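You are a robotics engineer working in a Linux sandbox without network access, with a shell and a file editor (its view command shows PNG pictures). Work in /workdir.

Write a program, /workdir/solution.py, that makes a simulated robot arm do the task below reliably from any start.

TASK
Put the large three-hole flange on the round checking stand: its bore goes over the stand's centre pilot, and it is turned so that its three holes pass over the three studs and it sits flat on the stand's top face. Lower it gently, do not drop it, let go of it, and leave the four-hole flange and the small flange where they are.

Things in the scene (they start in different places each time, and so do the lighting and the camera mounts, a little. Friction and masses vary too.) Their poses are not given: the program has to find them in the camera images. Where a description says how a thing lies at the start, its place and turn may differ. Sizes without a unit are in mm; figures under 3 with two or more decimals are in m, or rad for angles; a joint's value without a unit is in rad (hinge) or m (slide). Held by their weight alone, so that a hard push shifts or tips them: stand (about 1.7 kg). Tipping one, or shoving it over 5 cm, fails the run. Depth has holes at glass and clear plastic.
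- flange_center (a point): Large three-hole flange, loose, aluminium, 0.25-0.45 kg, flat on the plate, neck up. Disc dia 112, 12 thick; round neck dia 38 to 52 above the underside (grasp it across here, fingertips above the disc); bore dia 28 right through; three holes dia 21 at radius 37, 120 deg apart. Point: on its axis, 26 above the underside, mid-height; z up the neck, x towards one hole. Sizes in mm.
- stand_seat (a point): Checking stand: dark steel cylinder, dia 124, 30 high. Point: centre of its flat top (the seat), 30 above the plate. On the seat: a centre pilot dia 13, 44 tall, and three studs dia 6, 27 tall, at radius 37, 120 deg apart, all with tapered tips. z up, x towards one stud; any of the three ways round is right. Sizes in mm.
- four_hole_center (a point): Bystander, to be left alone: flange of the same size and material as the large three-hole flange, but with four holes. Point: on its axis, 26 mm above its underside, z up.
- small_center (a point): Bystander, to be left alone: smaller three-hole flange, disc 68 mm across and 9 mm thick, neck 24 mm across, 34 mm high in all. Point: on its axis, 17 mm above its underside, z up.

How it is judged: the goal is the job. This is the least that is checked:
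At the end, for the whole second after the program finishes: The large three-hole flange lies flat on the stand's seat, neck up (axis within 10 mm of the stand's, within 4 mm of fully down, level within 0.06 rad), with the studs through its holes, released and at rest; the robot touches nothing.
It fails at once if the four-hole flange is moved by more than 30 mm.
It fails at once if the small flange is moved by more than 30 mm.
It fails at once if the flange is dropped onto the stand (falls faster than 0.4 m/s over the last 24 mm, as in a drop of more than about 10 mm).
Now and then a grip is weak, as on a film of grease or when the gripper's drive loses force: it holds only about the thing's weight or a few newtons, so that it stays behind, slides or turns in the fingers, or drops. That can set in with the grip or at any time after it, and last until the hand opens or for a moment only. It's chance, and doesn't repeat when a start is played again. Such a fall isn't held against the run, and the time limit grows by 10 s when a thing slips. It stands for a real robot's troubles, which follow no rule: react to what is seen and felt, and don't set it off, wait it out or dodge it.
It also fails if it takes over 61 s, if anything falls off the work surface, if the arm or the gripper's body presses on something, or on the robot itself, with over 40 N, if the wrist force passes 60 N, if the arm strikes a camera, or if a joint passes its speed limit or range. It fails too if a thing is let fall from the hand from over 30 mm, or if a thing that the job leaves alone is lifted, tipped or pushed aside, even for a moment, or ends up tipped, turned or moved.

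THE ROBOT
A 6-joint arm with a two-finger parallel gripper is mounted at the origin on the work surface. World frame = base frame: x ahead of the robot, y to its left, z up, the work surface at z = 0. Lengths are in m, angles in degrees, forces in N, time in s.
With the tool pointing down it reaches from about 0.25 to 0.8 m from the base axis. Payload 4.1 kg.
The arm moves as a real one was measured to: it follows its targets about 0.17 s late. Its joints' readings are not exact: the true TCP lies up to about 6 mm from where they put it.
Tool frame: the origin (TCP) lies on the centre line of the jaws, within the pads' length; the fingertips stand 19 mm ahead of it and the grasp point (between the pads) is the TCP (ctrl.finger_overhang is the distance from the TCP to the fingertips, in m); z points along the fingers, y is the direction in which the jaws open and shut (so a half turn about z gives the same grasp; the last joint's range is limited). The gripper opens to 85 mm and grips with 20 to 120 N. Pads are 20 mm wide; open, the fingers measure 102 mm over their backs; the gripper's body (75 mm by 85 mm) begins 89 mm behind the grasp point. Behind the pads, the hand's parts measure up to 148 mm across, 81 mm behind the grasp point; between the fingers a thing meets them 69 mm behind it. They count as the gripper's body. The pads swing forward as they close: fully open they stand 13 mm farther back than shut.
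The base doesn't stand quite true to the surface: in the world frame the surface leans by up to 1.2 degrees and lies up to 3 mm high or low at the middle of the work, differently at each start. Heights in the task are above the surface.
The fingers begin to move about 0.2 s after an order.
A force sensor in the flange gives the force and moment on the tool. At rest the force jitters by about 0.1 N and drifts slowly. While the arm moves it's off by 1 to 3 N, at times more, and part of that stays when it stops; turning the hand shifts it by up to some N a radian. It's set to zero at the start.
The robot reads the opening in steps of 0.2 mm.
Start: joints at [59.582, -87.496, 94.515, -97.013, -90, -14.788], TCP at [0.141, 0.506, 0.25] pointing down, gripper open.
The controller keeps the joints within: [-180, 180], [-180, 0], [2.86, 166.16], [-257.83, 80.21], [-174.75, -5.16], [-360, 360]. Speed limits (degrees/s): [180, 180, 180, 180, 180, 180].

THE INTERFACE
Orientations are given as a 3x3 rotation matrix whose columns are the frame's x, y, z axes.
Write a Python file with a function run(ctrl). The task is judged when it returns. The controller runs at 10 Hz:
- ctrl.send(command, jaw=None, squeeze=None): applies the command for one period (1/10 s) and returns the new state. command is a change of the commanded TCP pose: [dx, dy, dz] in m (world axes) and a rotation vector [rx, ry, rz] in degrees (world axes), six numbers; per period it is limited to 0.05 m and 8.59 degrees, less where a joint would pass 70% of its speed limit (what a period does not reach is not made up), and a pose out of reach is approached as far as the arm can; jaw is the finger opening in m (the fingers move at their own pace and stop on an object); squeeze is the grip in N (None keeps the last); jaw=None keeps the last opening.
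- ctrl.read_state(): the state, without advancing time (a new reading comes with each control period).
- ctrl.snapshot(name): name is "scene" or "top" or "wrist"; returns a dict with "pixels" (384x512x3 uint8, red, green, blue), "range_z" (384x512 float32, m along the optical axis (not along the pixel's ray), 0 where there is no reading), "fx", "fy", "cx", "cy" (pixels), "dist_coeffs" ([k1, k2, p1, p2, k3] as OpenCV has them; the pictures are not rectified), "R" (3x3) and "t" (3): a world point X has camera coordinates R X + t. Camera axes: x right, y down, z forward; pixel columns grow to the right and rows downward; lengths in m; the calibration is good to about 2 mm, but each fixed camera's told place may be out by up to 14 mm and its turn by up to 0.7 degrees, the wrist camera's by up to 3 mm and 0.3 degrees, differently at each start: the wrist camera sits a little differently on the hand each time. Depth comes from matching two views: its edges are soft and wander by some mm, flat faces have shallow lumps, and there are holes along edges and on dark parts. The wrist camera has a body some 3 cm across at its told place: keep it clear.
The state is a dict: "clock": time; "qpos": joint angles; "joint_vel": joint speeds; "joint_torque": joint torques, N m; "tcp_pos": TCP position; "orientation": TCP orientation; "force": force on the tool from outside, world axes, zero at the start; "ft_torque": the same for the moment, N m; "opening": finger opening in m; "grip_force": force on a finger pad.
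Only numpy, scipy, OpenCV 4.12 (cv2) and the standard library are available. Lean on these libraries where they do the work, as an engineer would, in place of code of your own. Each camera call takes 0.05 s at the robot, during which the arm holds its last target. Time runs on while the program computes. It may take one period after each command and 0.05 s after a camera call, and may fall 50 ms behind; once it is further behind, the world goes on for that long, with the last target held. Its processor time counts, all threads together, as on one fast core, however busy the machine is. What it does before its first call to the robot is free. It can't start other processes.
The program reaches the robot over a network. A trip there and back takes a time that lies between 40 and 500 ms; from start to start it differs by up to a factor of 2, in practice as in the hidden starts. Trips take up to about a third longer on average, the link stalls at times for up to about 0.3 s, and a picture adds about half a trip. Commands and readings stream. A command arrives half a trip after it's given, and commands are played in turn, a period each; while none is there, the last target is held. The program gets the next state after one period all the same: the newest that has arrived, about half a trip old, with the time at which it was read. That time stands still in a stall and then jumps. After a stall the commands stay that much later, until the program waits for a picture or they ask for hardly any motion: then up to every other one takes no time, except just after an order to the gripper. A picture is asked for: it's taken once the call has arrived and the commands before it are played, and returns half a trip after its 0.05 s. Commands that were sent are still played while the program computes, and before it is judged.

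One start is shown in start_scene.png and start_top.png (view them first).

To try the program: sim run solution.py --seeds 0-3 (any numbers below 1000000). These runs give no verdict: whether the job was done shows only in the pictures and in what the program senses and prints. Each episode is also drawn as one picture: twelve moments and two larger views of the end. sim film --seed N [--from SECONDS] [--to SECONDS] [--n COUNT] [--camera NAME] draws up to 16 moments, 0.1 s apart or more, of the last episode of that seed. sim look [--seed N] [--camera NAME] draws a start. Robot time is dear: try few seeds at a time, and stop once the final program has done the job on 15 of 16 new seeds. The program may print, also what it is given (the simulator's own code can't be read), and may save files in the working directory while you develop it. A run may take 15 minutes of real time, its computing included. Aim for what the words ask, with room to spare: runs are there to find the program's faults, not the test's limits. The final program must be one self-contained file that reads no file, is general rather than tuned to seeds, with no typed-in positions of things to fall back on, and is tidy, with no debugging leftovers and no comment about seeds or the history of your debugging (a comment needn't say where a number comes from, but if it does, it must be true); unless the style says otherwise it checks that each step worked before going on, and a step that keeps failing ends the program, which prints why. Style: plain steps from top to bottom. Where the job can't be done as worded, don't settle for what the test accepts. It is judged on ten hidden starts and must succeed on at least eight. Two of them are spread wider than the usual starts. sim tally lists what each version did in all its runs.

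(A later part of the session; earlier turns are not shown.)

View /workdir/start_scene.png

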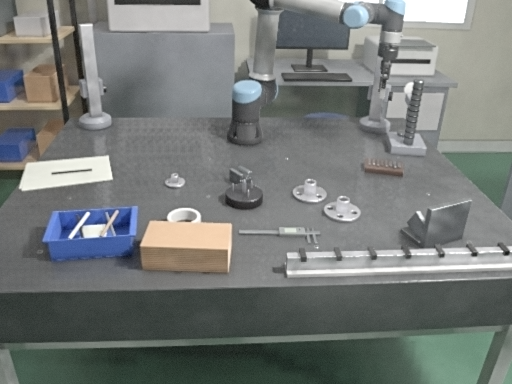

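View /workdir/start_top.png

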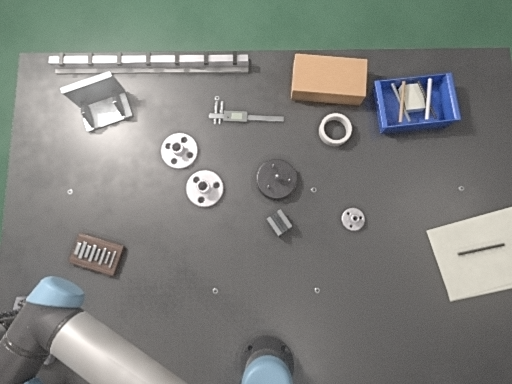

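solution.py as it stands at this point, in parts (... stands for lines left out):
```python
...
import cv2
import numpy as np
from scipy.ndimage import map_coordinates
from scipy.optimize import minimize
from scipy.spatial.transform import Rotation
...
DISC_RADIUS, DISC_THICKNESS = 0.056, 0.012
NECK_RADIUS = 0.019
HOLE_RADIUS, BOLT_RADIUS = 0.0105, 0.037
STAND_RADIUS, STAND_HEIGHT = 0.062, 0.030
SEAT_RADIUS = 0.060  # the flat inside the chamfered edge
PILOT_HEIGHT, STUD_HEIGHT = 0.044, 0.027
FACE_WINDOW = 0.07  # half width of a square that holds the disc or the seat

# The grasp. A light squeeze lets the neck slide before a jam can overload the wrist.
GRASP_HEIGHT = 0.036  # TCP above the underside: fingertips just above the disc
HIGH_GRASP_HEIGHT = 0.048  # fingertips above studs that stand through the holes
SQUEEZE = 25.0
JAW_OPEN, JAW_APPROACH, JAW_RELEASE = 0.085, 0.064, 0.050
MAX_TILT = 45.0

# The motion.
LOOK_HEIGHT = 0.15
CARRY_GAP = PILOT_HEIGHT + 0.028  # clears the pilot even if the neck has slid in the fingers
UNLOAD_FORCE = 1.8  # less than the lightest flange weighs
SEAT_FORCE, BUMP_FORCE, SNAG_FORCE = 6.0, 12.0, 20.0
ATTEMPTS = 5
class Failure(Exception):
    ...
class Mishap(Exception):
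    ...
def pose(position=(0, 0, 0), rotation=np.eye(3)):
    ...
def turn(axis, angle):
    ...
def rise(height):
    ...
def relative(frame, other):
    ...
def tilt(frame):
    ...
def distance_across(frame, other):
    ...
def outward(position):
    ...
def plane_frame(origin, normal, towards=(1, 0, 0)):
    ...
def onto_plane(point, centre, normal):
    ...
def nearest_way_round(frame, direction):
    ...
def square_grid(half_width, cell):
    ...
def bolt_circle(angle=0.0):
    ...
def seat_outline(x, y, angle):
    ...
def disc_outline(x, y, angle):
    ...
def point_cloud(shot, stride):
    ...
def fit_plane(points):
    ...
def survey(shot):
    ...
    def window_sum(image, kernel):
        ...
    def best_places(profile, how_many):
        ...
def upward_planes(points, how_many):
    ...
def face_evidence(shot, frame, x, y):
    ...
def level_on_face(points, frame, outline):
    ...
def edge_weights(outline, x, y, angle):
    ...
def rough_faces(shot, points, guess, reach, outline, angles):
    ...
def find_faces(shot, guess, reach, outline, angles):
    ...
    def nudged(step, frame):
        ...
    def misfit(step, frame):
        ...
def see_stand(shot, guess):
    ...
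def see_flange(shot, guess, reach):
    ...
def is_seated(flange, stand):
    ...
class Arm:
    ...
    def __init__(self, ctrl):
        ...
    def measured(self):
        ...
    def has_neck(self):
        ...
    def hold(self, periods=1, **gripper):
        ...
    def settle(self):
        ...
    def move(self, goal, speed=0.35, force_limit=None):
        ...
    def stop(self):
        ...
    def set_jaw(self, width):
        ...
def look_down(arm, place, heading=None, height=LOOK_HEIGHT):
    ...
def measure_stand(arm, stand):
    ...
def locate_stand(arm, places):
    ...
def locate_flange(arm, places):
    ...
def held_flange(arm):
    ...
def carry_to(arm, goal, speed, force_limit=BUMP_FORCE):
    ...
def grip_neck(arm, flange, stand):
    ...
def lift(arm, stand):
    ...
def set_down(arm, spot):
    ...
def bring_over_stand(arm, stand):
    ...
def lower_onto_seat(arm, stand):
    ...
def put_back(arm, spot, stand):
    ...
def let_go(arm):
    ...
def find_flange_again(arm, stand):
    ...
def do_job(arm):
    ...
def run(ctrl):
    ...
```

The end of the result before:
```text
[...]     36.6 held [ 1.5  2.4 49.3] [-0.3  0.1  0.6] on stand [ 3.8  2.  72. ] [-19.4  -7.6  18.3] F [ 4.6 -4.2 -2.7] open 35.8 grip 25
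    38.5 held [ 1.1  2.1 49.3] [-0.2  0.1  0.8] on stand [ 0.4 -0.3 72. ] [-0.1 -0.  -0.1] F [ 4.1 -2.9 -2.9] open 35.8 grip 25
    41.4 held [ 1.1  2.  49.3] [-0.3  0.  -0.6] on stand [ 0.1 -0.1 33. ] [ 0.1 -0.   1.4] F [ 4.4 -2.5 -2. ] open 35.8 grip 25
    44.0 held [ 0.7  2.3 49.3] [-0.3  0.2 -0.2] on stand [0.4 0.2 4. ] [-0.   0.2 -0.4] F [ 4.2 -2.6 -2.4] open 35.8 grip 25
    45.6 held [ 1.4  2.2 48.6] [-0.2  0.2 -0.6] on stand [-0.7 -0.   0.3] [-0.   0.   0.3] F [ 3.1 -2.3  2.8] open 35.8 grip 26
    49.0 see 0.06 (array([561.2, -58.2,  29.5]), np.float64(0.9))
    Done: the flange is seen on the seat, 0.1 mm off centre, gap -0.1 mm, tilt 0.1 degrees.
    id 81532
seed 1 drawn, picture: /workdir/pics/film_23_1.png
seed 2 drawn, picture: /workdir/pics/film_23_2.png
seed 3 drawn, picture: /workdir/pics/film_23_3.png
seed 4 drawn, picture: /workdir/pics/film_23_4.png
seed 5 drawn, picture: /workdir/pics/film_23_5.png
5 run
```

```bash
cd /workdir; sed -i "s/^_F=.*/_F={70032:('xy',.20),14852:('xy',.175),53961:('xy',.20)}/" fault.txt
cat solution.py wrap.txt fault.txt > devf.py; sim run devf.py --seeds 1-3 | grep -v held | cut -c1-170
```

View /workdir/pics/film_23_5.png

```text
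seed 1: ran (45.13 s, 1.03 s of it while the program computed)
  peaks (forces smoothed over 0.04 s; joint_speed as a share of its limit): {'wrist_N': 7.44, 'joint_speed': 0.3}
  printed:
    4.6 stand [586.8  38.   32.9]
    6.5 see 0.05 None
    8.2 see 0.05 (array([461.9, 335.8,   4.5]), np.float64(0.8))
    INJECT 16.3917 xy 0.2
    Attempt 1: the flange slipped out of the fingers.
    20.9 see 0.06 None
    22.6 see 0.16 (array([535.4, 171.1,   3.8]), np.float64(0.8))
    43.3 see 0.06 (array([586.6,  38.3,  32.8]), np.float64(0.8))
    Done: the flange is seen on the seat, 0.9 mm off centre, gap -0.1 mm, tilt 0.0 degrees.
    id 70032
seed 2: ran (53.48 s, 1.02 s of it while the program computed)
  peaks (forces smoothed over 0.04 s; joint_speed as a share of its limit): {'wrist_N': 6.77, 'joint_speed': 0.37}
  printed:
    5.4 stand [646.9 -50.5  33.8]
    7.5 see 0.05 (array([ 426.1, -229.1,   -0.9]), np.float64(0.8))
    INJECT 16.1583 xy 0.175
    Attempt 1: the flange slipped out of the fingers.
    20.4 see 0.06 (array([611.5, -72. ,  47.9]), np.float64(38.4))
    Attempt 2: the flange slid in the fingers as it was lifted.
    31.9 see 0.06 (array([609. , -72.4,  45.4]), np.float64(38.3))
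    51.6 see 0.06 (array([646.6, -51. ,  33.5]), np.float64(0.7))
    Done: the flange is seen on the seat, 0.6 mm off centre, gap -0.2 mm, tilt 0.2 degrees.
    id 14852
seed 3: ran (56.38 s, 1.1 s of it while the program computed)
  peaks (forces smoothed over 0.04 s; joint_speed as a share of its limit): {'wrist_N': 7.59, 'joint_speed': 0.3}
  printed:
    5.0 stand [ 599.  -107.5   34.5]
    6.9 see 0.05 None
    9.6 see 0.05 (array([647.3, 209.8,   8.1]), np.float64(1.3))
    Attempt 1: the flange slid in the fingers as it was lifted.
    19.4 see 0.06 (array([647.1, 209.5,   8.1]), np.float64(1.4))
    INJECT 27.4833 xy 0.2
    Attempt 2: the flange slipped out of the fingers.
    31.8 see 0.06 None
    33.5 see 0.16 (array([622.5,  27.2,   6.7]), np.float64(1.3))
    54.6 see 0.06 (array([ 598.7, -107.4,   34.7]), np.float64(1.4))
    Done: the flange is seen on the seat, 1.0 mm off centre, gap 0.0 mm, tilt 0.1 degrees.
    id 53961
seed 1 drawn, picture: /workdir/pics/film_26_1.png
seed 2 drawn, picture: /workdir/pics/film_26_2.png
seed 3 drawn, picture: /workdir/pics/film_26_3.png
3 run
```

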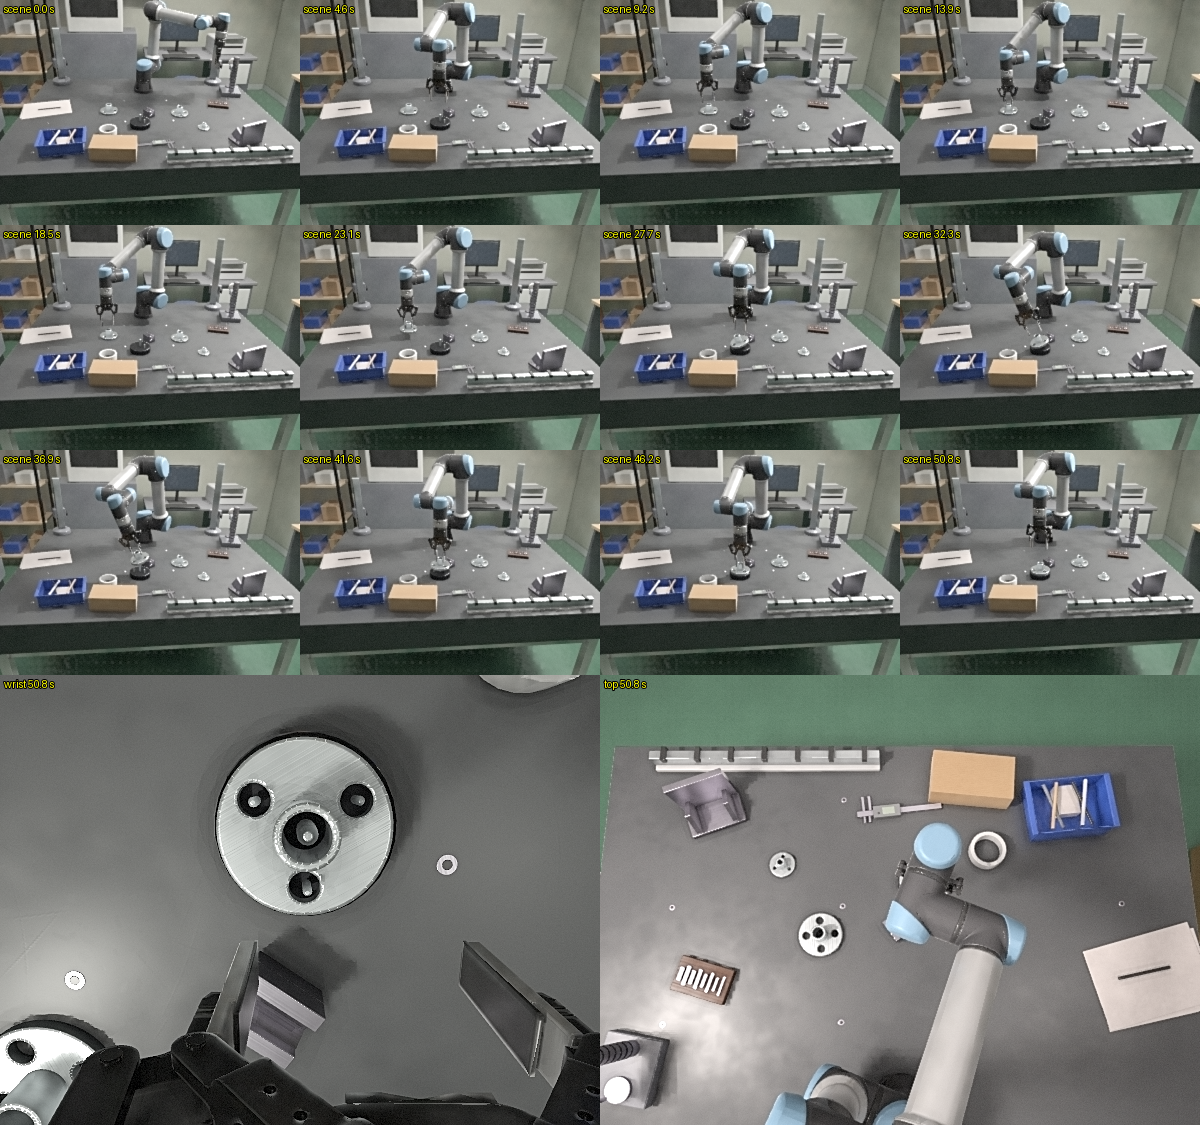

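```bash
cd /workdir; sed -i 's/^MAX_TILT = 45.0/MAX_TILT = 50.0/' solution.py; sed -n '1,42p;/- motion/,$p' solution.py; sim run solution.py --seeds 100-107
```

```text
"""Put the large three-hole flange on the checking stand.

The top camera gives rough places. The wrist camera's depth gives the exact
poses of the stand and of the flange, also while the flange is in the hand.
Poses are 4x4 matrices in the world frame; lengths are in m, angles in degrees.
A flange's pose is the centre of its underside (z up the neck, x towards a
hole); the stand's is the centre of its seat (z up, x towards a stud).
"""
import cv2
import numpy as np
from scipy.ndimage import map_coordinates
from scipy.optimize import minimize
from scipy.spatial.transform import Rotation

cv2.setNumThreads(1)

# The parts.
DISC_RADIUS, DISC_THICKNESS = 0.056, 0.012
NECK_RADIUS = 0.019
HOLE_RADIUS, BOLT_RADIUS = 0.0105, 0.037
STAND_RADIUS, STAND_HEIGHT = 0.062, 0.030
SEAT_RADIUS = 0.060  # the flat inside the chamfered edge
PILOT_HEIGHT, STUD_HEIGHT = 0.044, 0.027
FACE_WINDOW = 0.07  # half width of a square that holds the disc or the seat

# The grasp. A light squeeze lets the neck slide before a jam can overload the wrist.
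GRASP_HEIGHT = 0.036  # TCP above the underside: fingertips just above the disc
HIGH_GRASP_HEIGHT = 0.048  # fingertips above studs that stand through the holes
SQUEEZE = 25.0
JAW_OPEN, JAW_APPROACH, JAW_RELEASE = 0.085, 0.064, 0.050
MAX_TILT = 50.0

# The motion.
LOOK_HEIGHT = 0.15
CARRY_GAP = PILOT_HEIGHT + 0.028  # clears the pilot even if the neck has slid in the fingers
UNLOAD_FORCE = 1.8  # less than the lightest flange weighs
SEAT_FORCE, BUMP_FORCE, SNAG_FORCE = 6.0, 12.0, 20.0
ATTEMPTS = 5


class Failure(Exception):
    """The job cannot go on."""
# ------------------------------------------------------------------ motion

class Arm:
    """Smooth, watched moves of the TCP, and the gripper."""

    def __init__(self, ctrl):
        self.ctrl = ctrl
        self.state = ctrl.read_state()
        self.target = self.home = self.measured()
        self.grip = None  # the flange's pose in the tool frame while it is held

    def measured(self):
        return pose(self.state["tcp_pos"], self.state["orientation"])

    def has_neck(self):
        return abs(self.state["opening"] - 2 * NECK_RADIUS) < 0.005

    def hold(self, periods=1, **gripper):
        for _ in range(periods):
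            self.state = self.ctrl.send(np.zeros(6), **gripper)

    def settle(self):
        """Wait until fresh readings show the arm at rest."""
        began = self.state["clock"]
        for _ in range(25):
            self.hold()
            waited = self.state["clock"] - began
            error = np.linalg.norm(self.state["tcp_pos"] - self.target[:3, 3])
            if np.abs(self.state["joint_vel"]).max() < 1 and waited > (0.15 if error < 0.001 else 1):
                break
        if error > 0.003:  # the controller cut some commands short
            self.target = self.measured()

    def move(self, goal, speed=0.35, force_limit=None):
        """Go straight to a pose. Returns False if a change in the vertical force stopped it."""
        rest_force = self.state["force"][2]
        for _ in range(3):
            shift = goal[:3, 3] - self.target[:3, 3]
            spin = Rotation.from_matrix(goal[:3, :3] @ self.target[:3, :3].T).as_rotvec(degrees=True)
            cruise = 10 * max(np.linalg.norm(shift) / speed, np.linalg.norm(spin) / 70, 0.1)
            steps = np.convolve(np.ones(int(np.ceil(cruise))), np.ones(5 if speed > 0.1 else 2))
            for share in steps / steps.sum():
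                self.state = self.ctrl.send(np.append(shift, spin) * share)
                rotation = Rotation.from_rotvec(spin * share, degrees=True).as_matrix()
                self.target = pose(self.target[:3, 3] + shift * share, rotation @ self.target[:3, :3])
                if self.grip is not None and not self.has_neck():
                    self.stop()
                    raise Mishap("the flange slipped out of the fingers")
                if force_limit and abs(self.state["force"][2] - rest_force) > force_limit:
                    self.stop()
                    return False
            self.settle()
            if np.linalg.norm(goal[:3, 3] - self.target[:3, 3]) < 0.003:
                return True
        raise Mishap(f"the arm cannot get to {goal[:3, 3].round(3)}")

    def stop(self):
        """Stop, taking back any descent that was ordered beyond the last reading."""
        back = np.clip(self.state["tcp_pos"][2] - self.target[2, 3], 0, 0.02)
        self.state = self.ctrl.send([0, 0, back, 0, 0, 0])
        self.target = rise(back) @ self.target
        self.settle()

    def set_jaw(self, width):
        """Order an opening and wait until the fingers have stopped."""
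        self.hold(jaw=width, squeeze=SQUEEZE)
        first = self.state
        for _ in range(20):
            before = self.state
            self.hold()
            opening = self.state["opening"]
            moved = abs(opening - first["opening"]) > 0.003
            still = self.state["clock"] - before["clock"] > 0.05 and abs(opening - before["opening"]) < 0.0003
            if abs(opening - width) < 0.002 or (moved and still):
                return


# ------------------------------------------------------------------- steps

def look_down(arm, place, heading=None, height=LOOK_HEIGHT):
    """Take a wrist picture from above a place, with the fingers out of the way."""
    heading = outward(place) if heading is None else heading
    above = plane_frame(place + (0, 0, height), (0, 0, 1), heading)
    arm.move(above @ pose((-0.045, -0.02, 0)) @ turn("x", 180))
    return arm.ctrl.snapshot("wrist")


def measure_stand(arm, stand):
    """Measure the stand with the hand turned as it will be for placing, so that the camera's
    mounting error is the same for the stand and for the held flange."""
    for height in (0.11, 0.13):
        seen = see_stand(look_down(arm, stand[:3, 3], -stand[:3, 0], height), stand[:3, 3])
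        if seen is not None:
            return nearest_way_round(seen, stand[:3, 0])
    raise Failure("the stand's studs could not be measured")


def locate_stand(arm, places):
    """Look at the likely places until the stand turns up."""
    for place in places * 2:
        stand = see_stand(look_down(arm, place), place + (0, 0, STAND_HEIGHT))
        if stand is not None:
            return measure_stand(arm, nearest_way_round(stand, -outward(place)))
    raise Failure("the stand was not found")


def locate_flange(arm, places):
    """Look at the likely places until the flange with three holes turns up."""
    likeliest = sorted(places[:2], key=lambda place: np.linalg.norm(place - arm.target[:3, 3]))
    for place in likeliest + places:
        flange = see_flange(look_down(arm, place), place, 0.05)
        if flange is not None:
            return flange
    raise Failure("the three-hole flange was not found lying neck up")


def held_flange(arm):
    """Measure the flange in the fingers, bring arm.grip up to date and return its pose."""
    expected = arm.target @ arm.grip
    for _ in range(2):
        if not arm.has_neck():
            raise Mishap("the flange slipped out of the fingers")
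        flange = see_flange(arm.ctrl.snapshot("wrist"), expected[:3, 3], 0.02)
        if flange is not None:
            flange = nearest_way_round(flange, expected[:3, 0])
            arm.grip = relative(arm.target, flange)
            return flange
    raise Mishap("the flange is not seen in the fingers")


def carry_to(arm, goal, speed, force_limit=BUMP_FORCE):
    """Move so that the held flange gets to a pose."""
    return arm.move(goal @ np.linalg.inv(arm.grip), speed, force_limit)


def grip_neck(arm, flange, stand):
    """Grip the neck so that the fingers stand between the holes and the camera sees two."""
    if tilt(flange) > MAX_TILT:
        raise Failure(f"the flange is tipped by {tilt(flange):.0f} degrees, too far to grasp")
    flange = nearest_way_round(flange, -outward(flange[:3, 3]))
    among_studs = distance_across(flange, stand) < 0.05
    grasp = flange @ rise(HIGH_GRASP_HEIGHT if among_studs else GRASP_HEIGHT) @ turn("y", 180)
    arm.hold(jaw=JAW_APPROACH)
    arm.move(grasp @ rise(-0.05))
    if not arm.move(grasp, 0.05, BUMP_FORCE):
        raise Mishap("the fingers met something on the way to the neck")
    arm.set_jaw(0.0)
    if not arm.has_neck():
        raise Mishap("the fingers did not close on the neck")
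    arm.grip = relative(grasp, flange)


def lift(arm, stand):
    """Lift the flange off its place and up to carrying height. If it slides, set it back down."""
    flange = arm.target @ arm.grip
    for climb, speed in ((0.015, 0.05), (max(stand[2, 3] + CARRY_GAP - flange[2, 3], 0.03), 0.15)):
        if not carry_to(arm, rise(climb) @ flange, speed, SNAG_FORCE):
            trouble = "the flange caught on something as it was lifted"
        elif held_flange(arm)[2, 3] < flange[2, 3] + climb - 0.004:
            trouble = "the flange slid in the fingers as it was lifted"
        else:
            continue
        set_down(arm, flange)
        raise Mishap(trouble)


def set_down(arm, spot):
    """Lower the held flange to a resting pose below it, slowly at the end."""
    if (arm.target @ arm.grip)[2, 3] > spot[2, 3] + 0.04:
        carry_to(arm, rise(0.035) @ spot, 0.1)
    if carry_to(arm, spot, 0.02, SEAT_FORCE):
        carry_to(arm, rise(-0.0004) @ spot, 0.005, SEAT_FORCE)
    arm.grip = None


def bring_over_stand(arm, stand):
    """Carry the flange to above the pilot, with its holes over the studs."""
    if not carry_to(arm, stand @ rise(CARRY_GAP), 0.25):
        raise Mishap("the flange met something on the way to the stand")


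def lower_onto_seat(arm, stand):
    """Lower the flange in stages, measuring and aligning it before each. A stage ends early if
    the flange's weight comes off the hand, as it does when the flange slips or touches."""
    stand = nearest_way_round(stand, (arm.target @ arm.grip)[:3, 0])
    hanging_force = arm.state["force"][2]
    for _ in range(8):
        height = relative(stand, held_flange(arm))[2, 3]
        if height < 0.007:
            carry_to(arm, stand @ rise(-0.0004), 0.005, SEAT_FORCE)
            if is_seated(held_flange(arm), stand):
                return
            break
        if arm.state["force"][2] - hanging_force > SEAT_FORCE:
            break
        carry_to(arm, stand @ rise(height), 0.03)
        gap = STUD_HEIGHT + 0.006 if height > STUD_HEIGHT + 0.009 else 0.004
        carry_to(arm, stand @ rise(gap), 0.025, UNLOAD_FORCE)
    raise Mishap("the flange did not go down to the seat")


def put_back(arm, spot, stand):
    """If the flange is still in the hand, return it to its first place on the plate."""
    if arm.grip is None or not arm.has_neck():
        return
    level = stand[2, 3] + CARRY_GAP
    spot = nearest_way_round(spot, -outward(spot[:3, 3]))
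    try:
        for flange in (arm.target @ arm.grip, spot):
            if not carry_to(arm, rise(level - flange[2, 3]) @ flange, 0.15):
                raise Failure("the flange is stuck and cannot be put back")
        set_down(arm, spot)
    except Mishap as mishap:
        print(f"While putting it back: {mishap}.")


def let_go(arm):
    """Open the fingers, at first only a little to spare the studs, and back away."""
    arm.grip = None
    arm.set_jaw(max(JAW_RELEASE, arm.state["opening"]))
    arm.move(arm.target @ rise(-0.05), 0.15)
    arm.hold(jaw=JAW_OPEN)


def find_flange_again(arm, stand):
    """Look for the flange under the hand; failing that, clear the top camera's view and survey."""
    place = np.append(arm.target[:2, 3], stand[2, 3])
    for height, reach in ((0.13, 0.06), (0.24, 0.16)):
        flange = see_flange(look_down(arm, place, arm.target[:3, 0], height), place, reach)
        if flange is not None:
            return flange
    arm.move(arm.home)
    return locate_flange(arm, survey(arm.ctrl.snapshot("top"))[1])


def do_job(arm):
    """Returns the flange's pose on the seat, as seen after letting go."""
    stand_places, flange_places = survey(arm.ctrl.snapshot("top"))
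    stand = locate_stand(arm, stand_places)
    flange = first_place = locate_flange(arm, flange_places)

    for attempt in range(1, ATTEMPTS + 1):
        try:
            grip_neck(arm, flange, stand)
            if is_seated(flange, stand):  # it slipped onto the seat and only needs centring
                carry_to(arm, rise(0.004) @ arm.target @ arm.grip, 0.02, SNAG_FORCE)
            else:
                lift(arm, stand)
                bring_over_stand(arm, stand)
            lower_onto_seat(arm, stand)
        except Mishap as mishap:
            print(f"Attempt {attempt}: {mishap}.")
            near_stand = distance_across(arm.target, stand) < 0.15
            put_back(arm, first_place, stand)
        else:
            near_stand = True
        let_go(arm)

        flange = find_flange_again(arm, stand)
        if is_seated(flange, stand) and distance_across(flange, stand) < 0.004:
            return relative(stand, flange)
        if near_stand and distance_across(flange, stand) > STAND_RADIUS + DISC_RADIUS:
            stand = measure_stand(arm, stand)  # it may have been knocked
    raise Failure(f"the flange is not centred on the seat after {ATTEMPTS} attempts")


def run(ctrl):
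    try:
        on_seat = do_job(Arm(ctrl))
    except (Failure, Mishap) as reason:
        print(f"Stopped: {reason}.")
    else:
        print(f"Done: the flange is seen on the seat, {1000 * np.hypot(*on_seat[:2, 3]):.1f} mm "
              f"off centre, gap {1000 * on_seat[2, 3]:.1f} mm, tilt {tilt(on_seat):.1f} degrees.")
seed 100: ran (30.92 s, 0.68 s of it while the program computed)
  peaks (forces smoothed over 0.04 s; joint_speed as a share of its limit): {'wrist_N': 5.21, 'joint_speed': 0.27}
  printed:
    Done: the flange is seen on the seat, 0.5 mm off centre, gap -0.0 mm, tilt 0.0 degrees.
seed 101: ran (30.87 s, 0.67 s of it while the program computed)
  peaks (forces smoothed over 0.04 s; joint_speed as a share of its limit): {'wrist_N': 5.11, 'joint_speed': 0.28}
  printed:
    Done: the flange is seen on the seat, 0.8 mm off centre, gap -0.2 mm, tilt 0.2 degrees.
seed 102: ran (27.27 s, 0.61 s of it while the program computed)
  peaks (forces smoothed over 0.04 s; joint_speed as a share of its limit): {'wrist_N': 6.88, 'joint_speed': 0.37}
  printed:
    Done: the flange is seen on the seat, 0.5 mm off centre, gap -0.0 mm, tilt 0.1 degrees.
seed 103: ran (34.41 s, 0.67 s of it while the program computed)
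  peaks (forces smoothed over 0.04 s; joint_speed as a share of its limit): {'wrist_N': 7.06, 'joint_speed': 0.37}
  printed:
    Done: the flange is seen on the seat, 0.8 mm off centre, gap -0.0 mm, tilt 0.1 degrees.
seed 104: ran (28.38 s, 0.63 s of it while the program computed)
  peaks (forces smoothed over 0.04 s; joint_speed as a share of its limit): {'wrist_N': 9.29, 'joint_speed': 0.39}
  printed:
    Done: the flange is seen on the seat, 0.7 mm off centre, gap -0.1 mm, tilt 0.0 degrees.
seed 105: ran (30.7 s, 0.53 s of it while the program computed)
  peaks (forces smoothed over 0.04 s; joint_speed as a share of its limit): {'wrist_N': 5.7, 'joint_speed': 0.36}
  printed:
    Done: the flange is seen on the seat, 0.6 mm off centre, gap 0.1 mm, tilt 0.0 degrees.
seed 106: ran (29.36 s, 0.48 s of it while the program computed)
  peaks (forces smoothed over 0.04 s; joint_speed as a share of its limit): {'wrist_N': 5.94, 'joint_speed': 0.38}
  printed:
    Done: the flange is seen on the seat, 0.7 mm off centre, gap -0.0 mm, tilt 0.1 degrees.
seed 107: ran (29.49 s, 0.75 s of it while the program computed)
  peaks (forces smoothed over 0.04 s; joint_speed as a share of its limit): {'wrist_N': 8.44, 'joint_speed': 0.28}
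  printed:
    Done: the flange is seen on the seat, 0.8 mm off centre, gap -0.1 mm, tilt 0.1 degrees.
seed 100 drawn, picture: /workdir/pics/film_34_100.png
seed 101 drawn, picture: /workdir/pics/film_34_101.png
seed 102 drawn, picture: /workdir/pics/film_34_102.png
seed 103 drawn, picture: /workdir/pics/film_34_103.png
seed 104 drawn, picture: /workdir/pics/film_34_104.png
seed 105 drawn, picture: /workdir/pics/film_34_105.png
seed 106 drawn, picture: /workdir/pics/film_34_106.png
seed 107 drawn, picture: /workdir/pics/film_34_107.png
8 run
```

```bash
cd /workdir; sim run solution.py --seeds 108-115; python3 - <<'E'
import cv2,glob,numpy as np
for name,a in(('m.png',100),('m2.png',108)):
    I=[cv2.resize(cv2.imread(glob.glob(f'pics/film_*_{s}.png')[-1])[675:],None,fx=.75,fy=.75,interpolation=cv2.INTER_AREA) for s in range(a,a+8)]
    cv2.imwrite(name,np.vstack([np.hstack(I[i:i+2]) for i in range(0,8,2)]))
E
sim tally
```

View /workdir/m.png

View /workdir/m2.png

```text
seed 108: ran (41.49 s, 0.82 s of it while the program computed)
  peaks (forces smoothed over 0.04 s; joint_speed as a share of its limit): {'wrist_N': 6.12, 'joint_speed': 0.29}
  printed:
    Attempt 1: the flange slid in the fingers as it was lifted.
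    Done: the flange is seen on the seat, 0.6 mm off centre, gap 0.0 mm, tilt 0.2 degrees.
seed 109: ran (29.5 s, 0.85 s of it while the program computed)
  peaks (forces smoothed over 0.04 s; joint_speed as a share of its limit): {'wrist_N': 10.44, 'joint_speed': 0.3}
  printed:
    Done: the flange is seen on the seat, 0.2 mm off centre, gap -0.1 mm, tilt 0.3 degrees.
seed 110: ran (33.03 s, 0.68 s of it while the program computed)
  peaks (forces smoothed over 0.04 s; joint_speed as a share of its limit): {'wrist_N': 6.8, 'joint_speed': 0.48}
  printed:
    Done: the flange is seen on the seat, 0.9 mm off centre, gap -0.1 mm, tilt 0.1 degrees.
seed 111: ran (29.37 s, 0.56 s of it while the program computed)
  peaks (forces smoothed over 0.04 s; joint_speed as a share of its limit): {'wrist_N': 8.02, 'joint_speed': 0.34}
  printed:
    Done: the flange is seen on the seat, 0.4 mm off centre, gap -0.1 mm, tilt 0.2 degrees.
seed 112: ran (33.59 s, 0.71 s of it while the program computed)
  peaks (forces smoothed over 0.04 s; joint_speed as a share of its limit): {'wrist_N': 11.5, 'joint_speed': 0.29}
  printed:
    Done: the flange is seen on the seat, 0.2 mm off centre, gap -0.0 mm, tilt 0.1 degrees.
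seed 113: ran (29.17 s, 0.67 s of it while the program computed)
  peaks (forces smoothed over 0.04 s; joint_speed as a share of its limit): {'wrist_N': 6.65, 'joint_speed': 0.33}
  printed:
    Done: the flange is seen on the seat, 0.3 mm off centre, gap -0.1 mm, tilt 0.1 degrees.
seed 114: ran (28.36 s, 0.6 s of it while the program computed)
  peaks (forces smoothed over 0.04 s; joint_speed as a share of its limit): {'wrist_N': 6.43, 'joint_speed': 0.3}
  printed:
    Done: the flange is seen on the seat, 0.3 mm off centre, gap 0.0 mm, tilt 0.1 degrees.
seed 115: ran (32.12 s, 0.74 s of it while the program computed)
  peaks (forces smoothed over 0.04 s; joint_speed as a share of its limit): {'wrist_N': 5.82, 'joint_speed': 0.37}
  printed:
    Done: the flange is seen on the seat, 0.4 mm off centre, gap 0.0 mm, tilt 0.1 degrees.
seed 108 drawn, picture: /workdir/pics/film_42_108.png
seed 109 drawn, picture: /workdir/pics/film_42_109.png
seed 110 drawn, picture: /workdir/pics/film_42_110.png
seed 111 drawn, picture: /workdir/pics/film_42_111.png
seed 112 drawn, picture: /workdir/pics/film_42_112.png
seed 113 drawn, picture: /workdir/pics/film_42_113.png
seed 114 drawn, picture: /workdir/pics/film_42_114.png
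seed 115 drawn, picture: /workdir/pics/film_42_115.png
8 run
version 1, grab.py: 3 runs, on seeds 1-3; peak wrist force 0 N, highest fall 0 mm, largest shift of a thing to be left alone 0 mm
version 2, grab.py: 4 runs, on seeds 1-4; peak wrist force 2 N, highest fall 0 mm, largest shift of a thing to be left alone 0 mm
version 3, dev.py: 2 runs, on seeds 1-2; peak wrist force 14 N, highest fall 8 mm, largest shift of a thing to be left alone 5 mm
version 4, dev.py: 4 runs, on seeds 1,3-5; peak wrist force 15 N, highest fall 0 mm, largest shift of a thing to be left alone 0 mm
version 5, devf.py: 5 runs, on seeds 1-5; peak wrist force 33 N, highest fall 51 mm, largest shift of a thing to be left alone 0 mm
version 6, devf.py: 5 runs, on seeds 1-5; peak wrist force 14 N, highest fall 45 mm, largest shift of a thing to be left alone 0 mm
version 7, devf.py: 3 runs, on seeds 1-3; peak wrist force 8 N, highest fall 29 mm, largest shift of a thing to be left alone 0 mm
version 8, solution.py as it stands: 16 runs, on seeds 100-115; peak wrist force 12 N, highest fall 0 mm, largest shift of a thing to be left alone 0 mm
```

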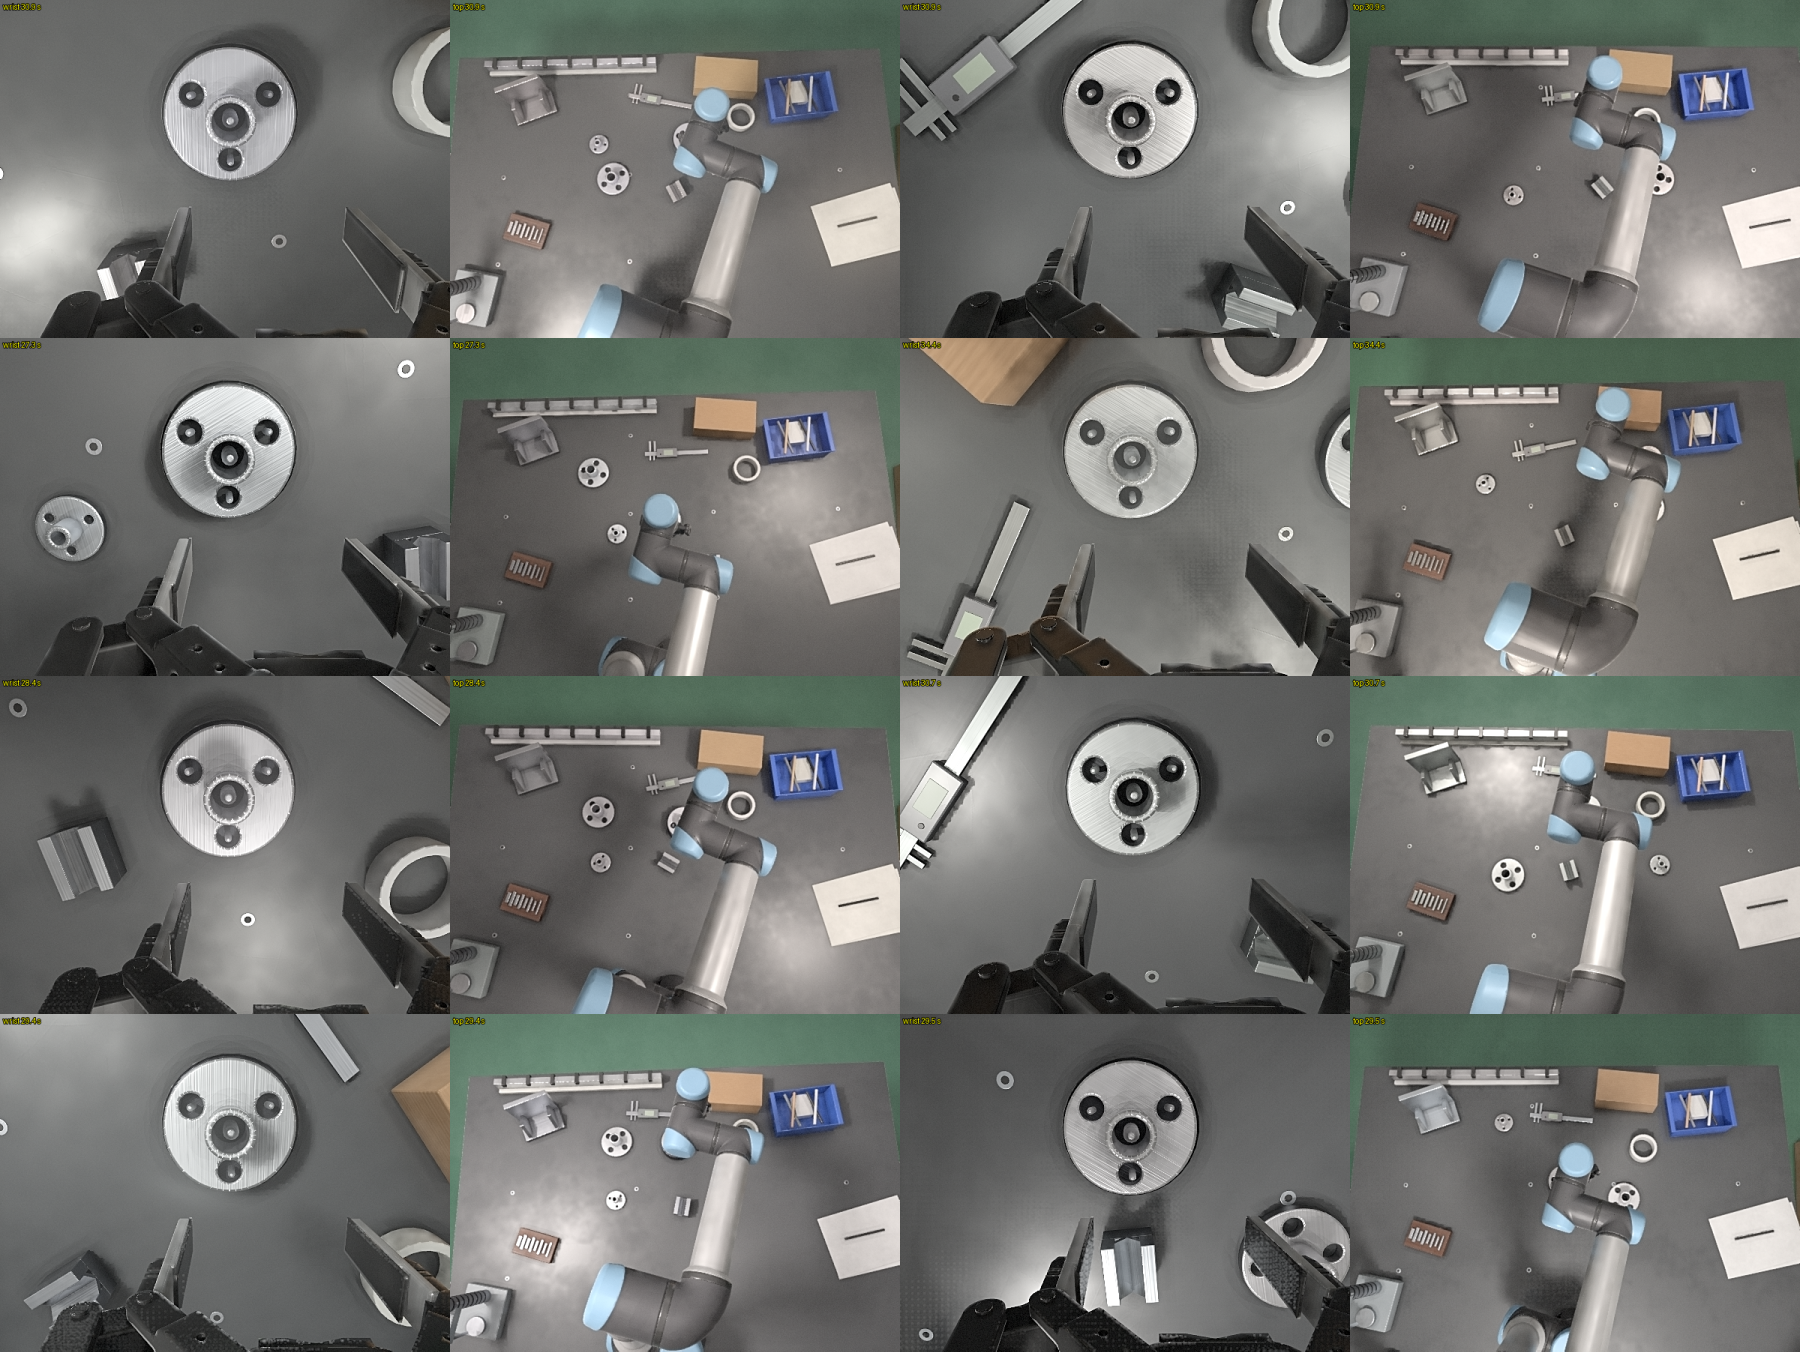

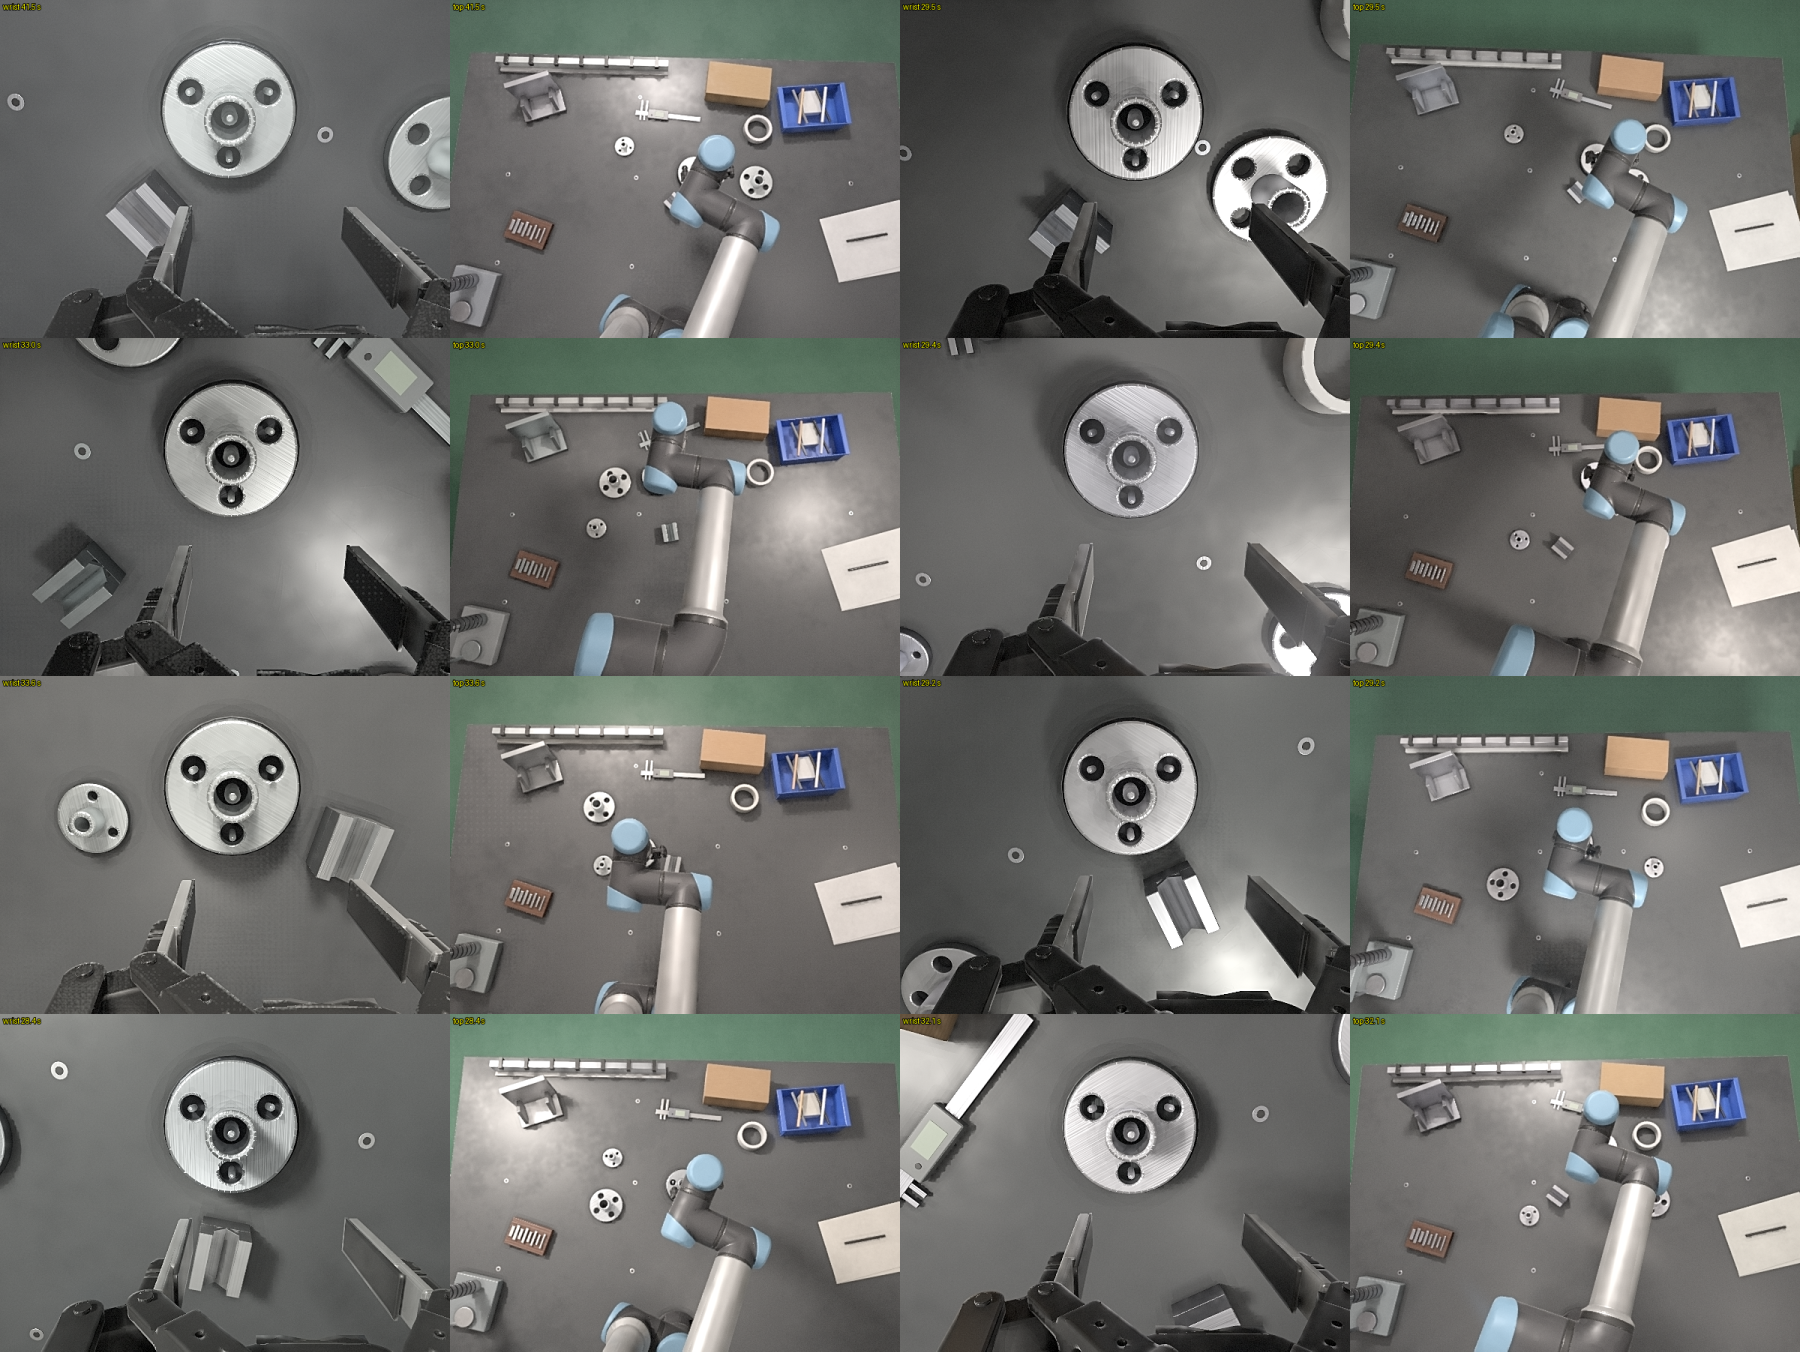

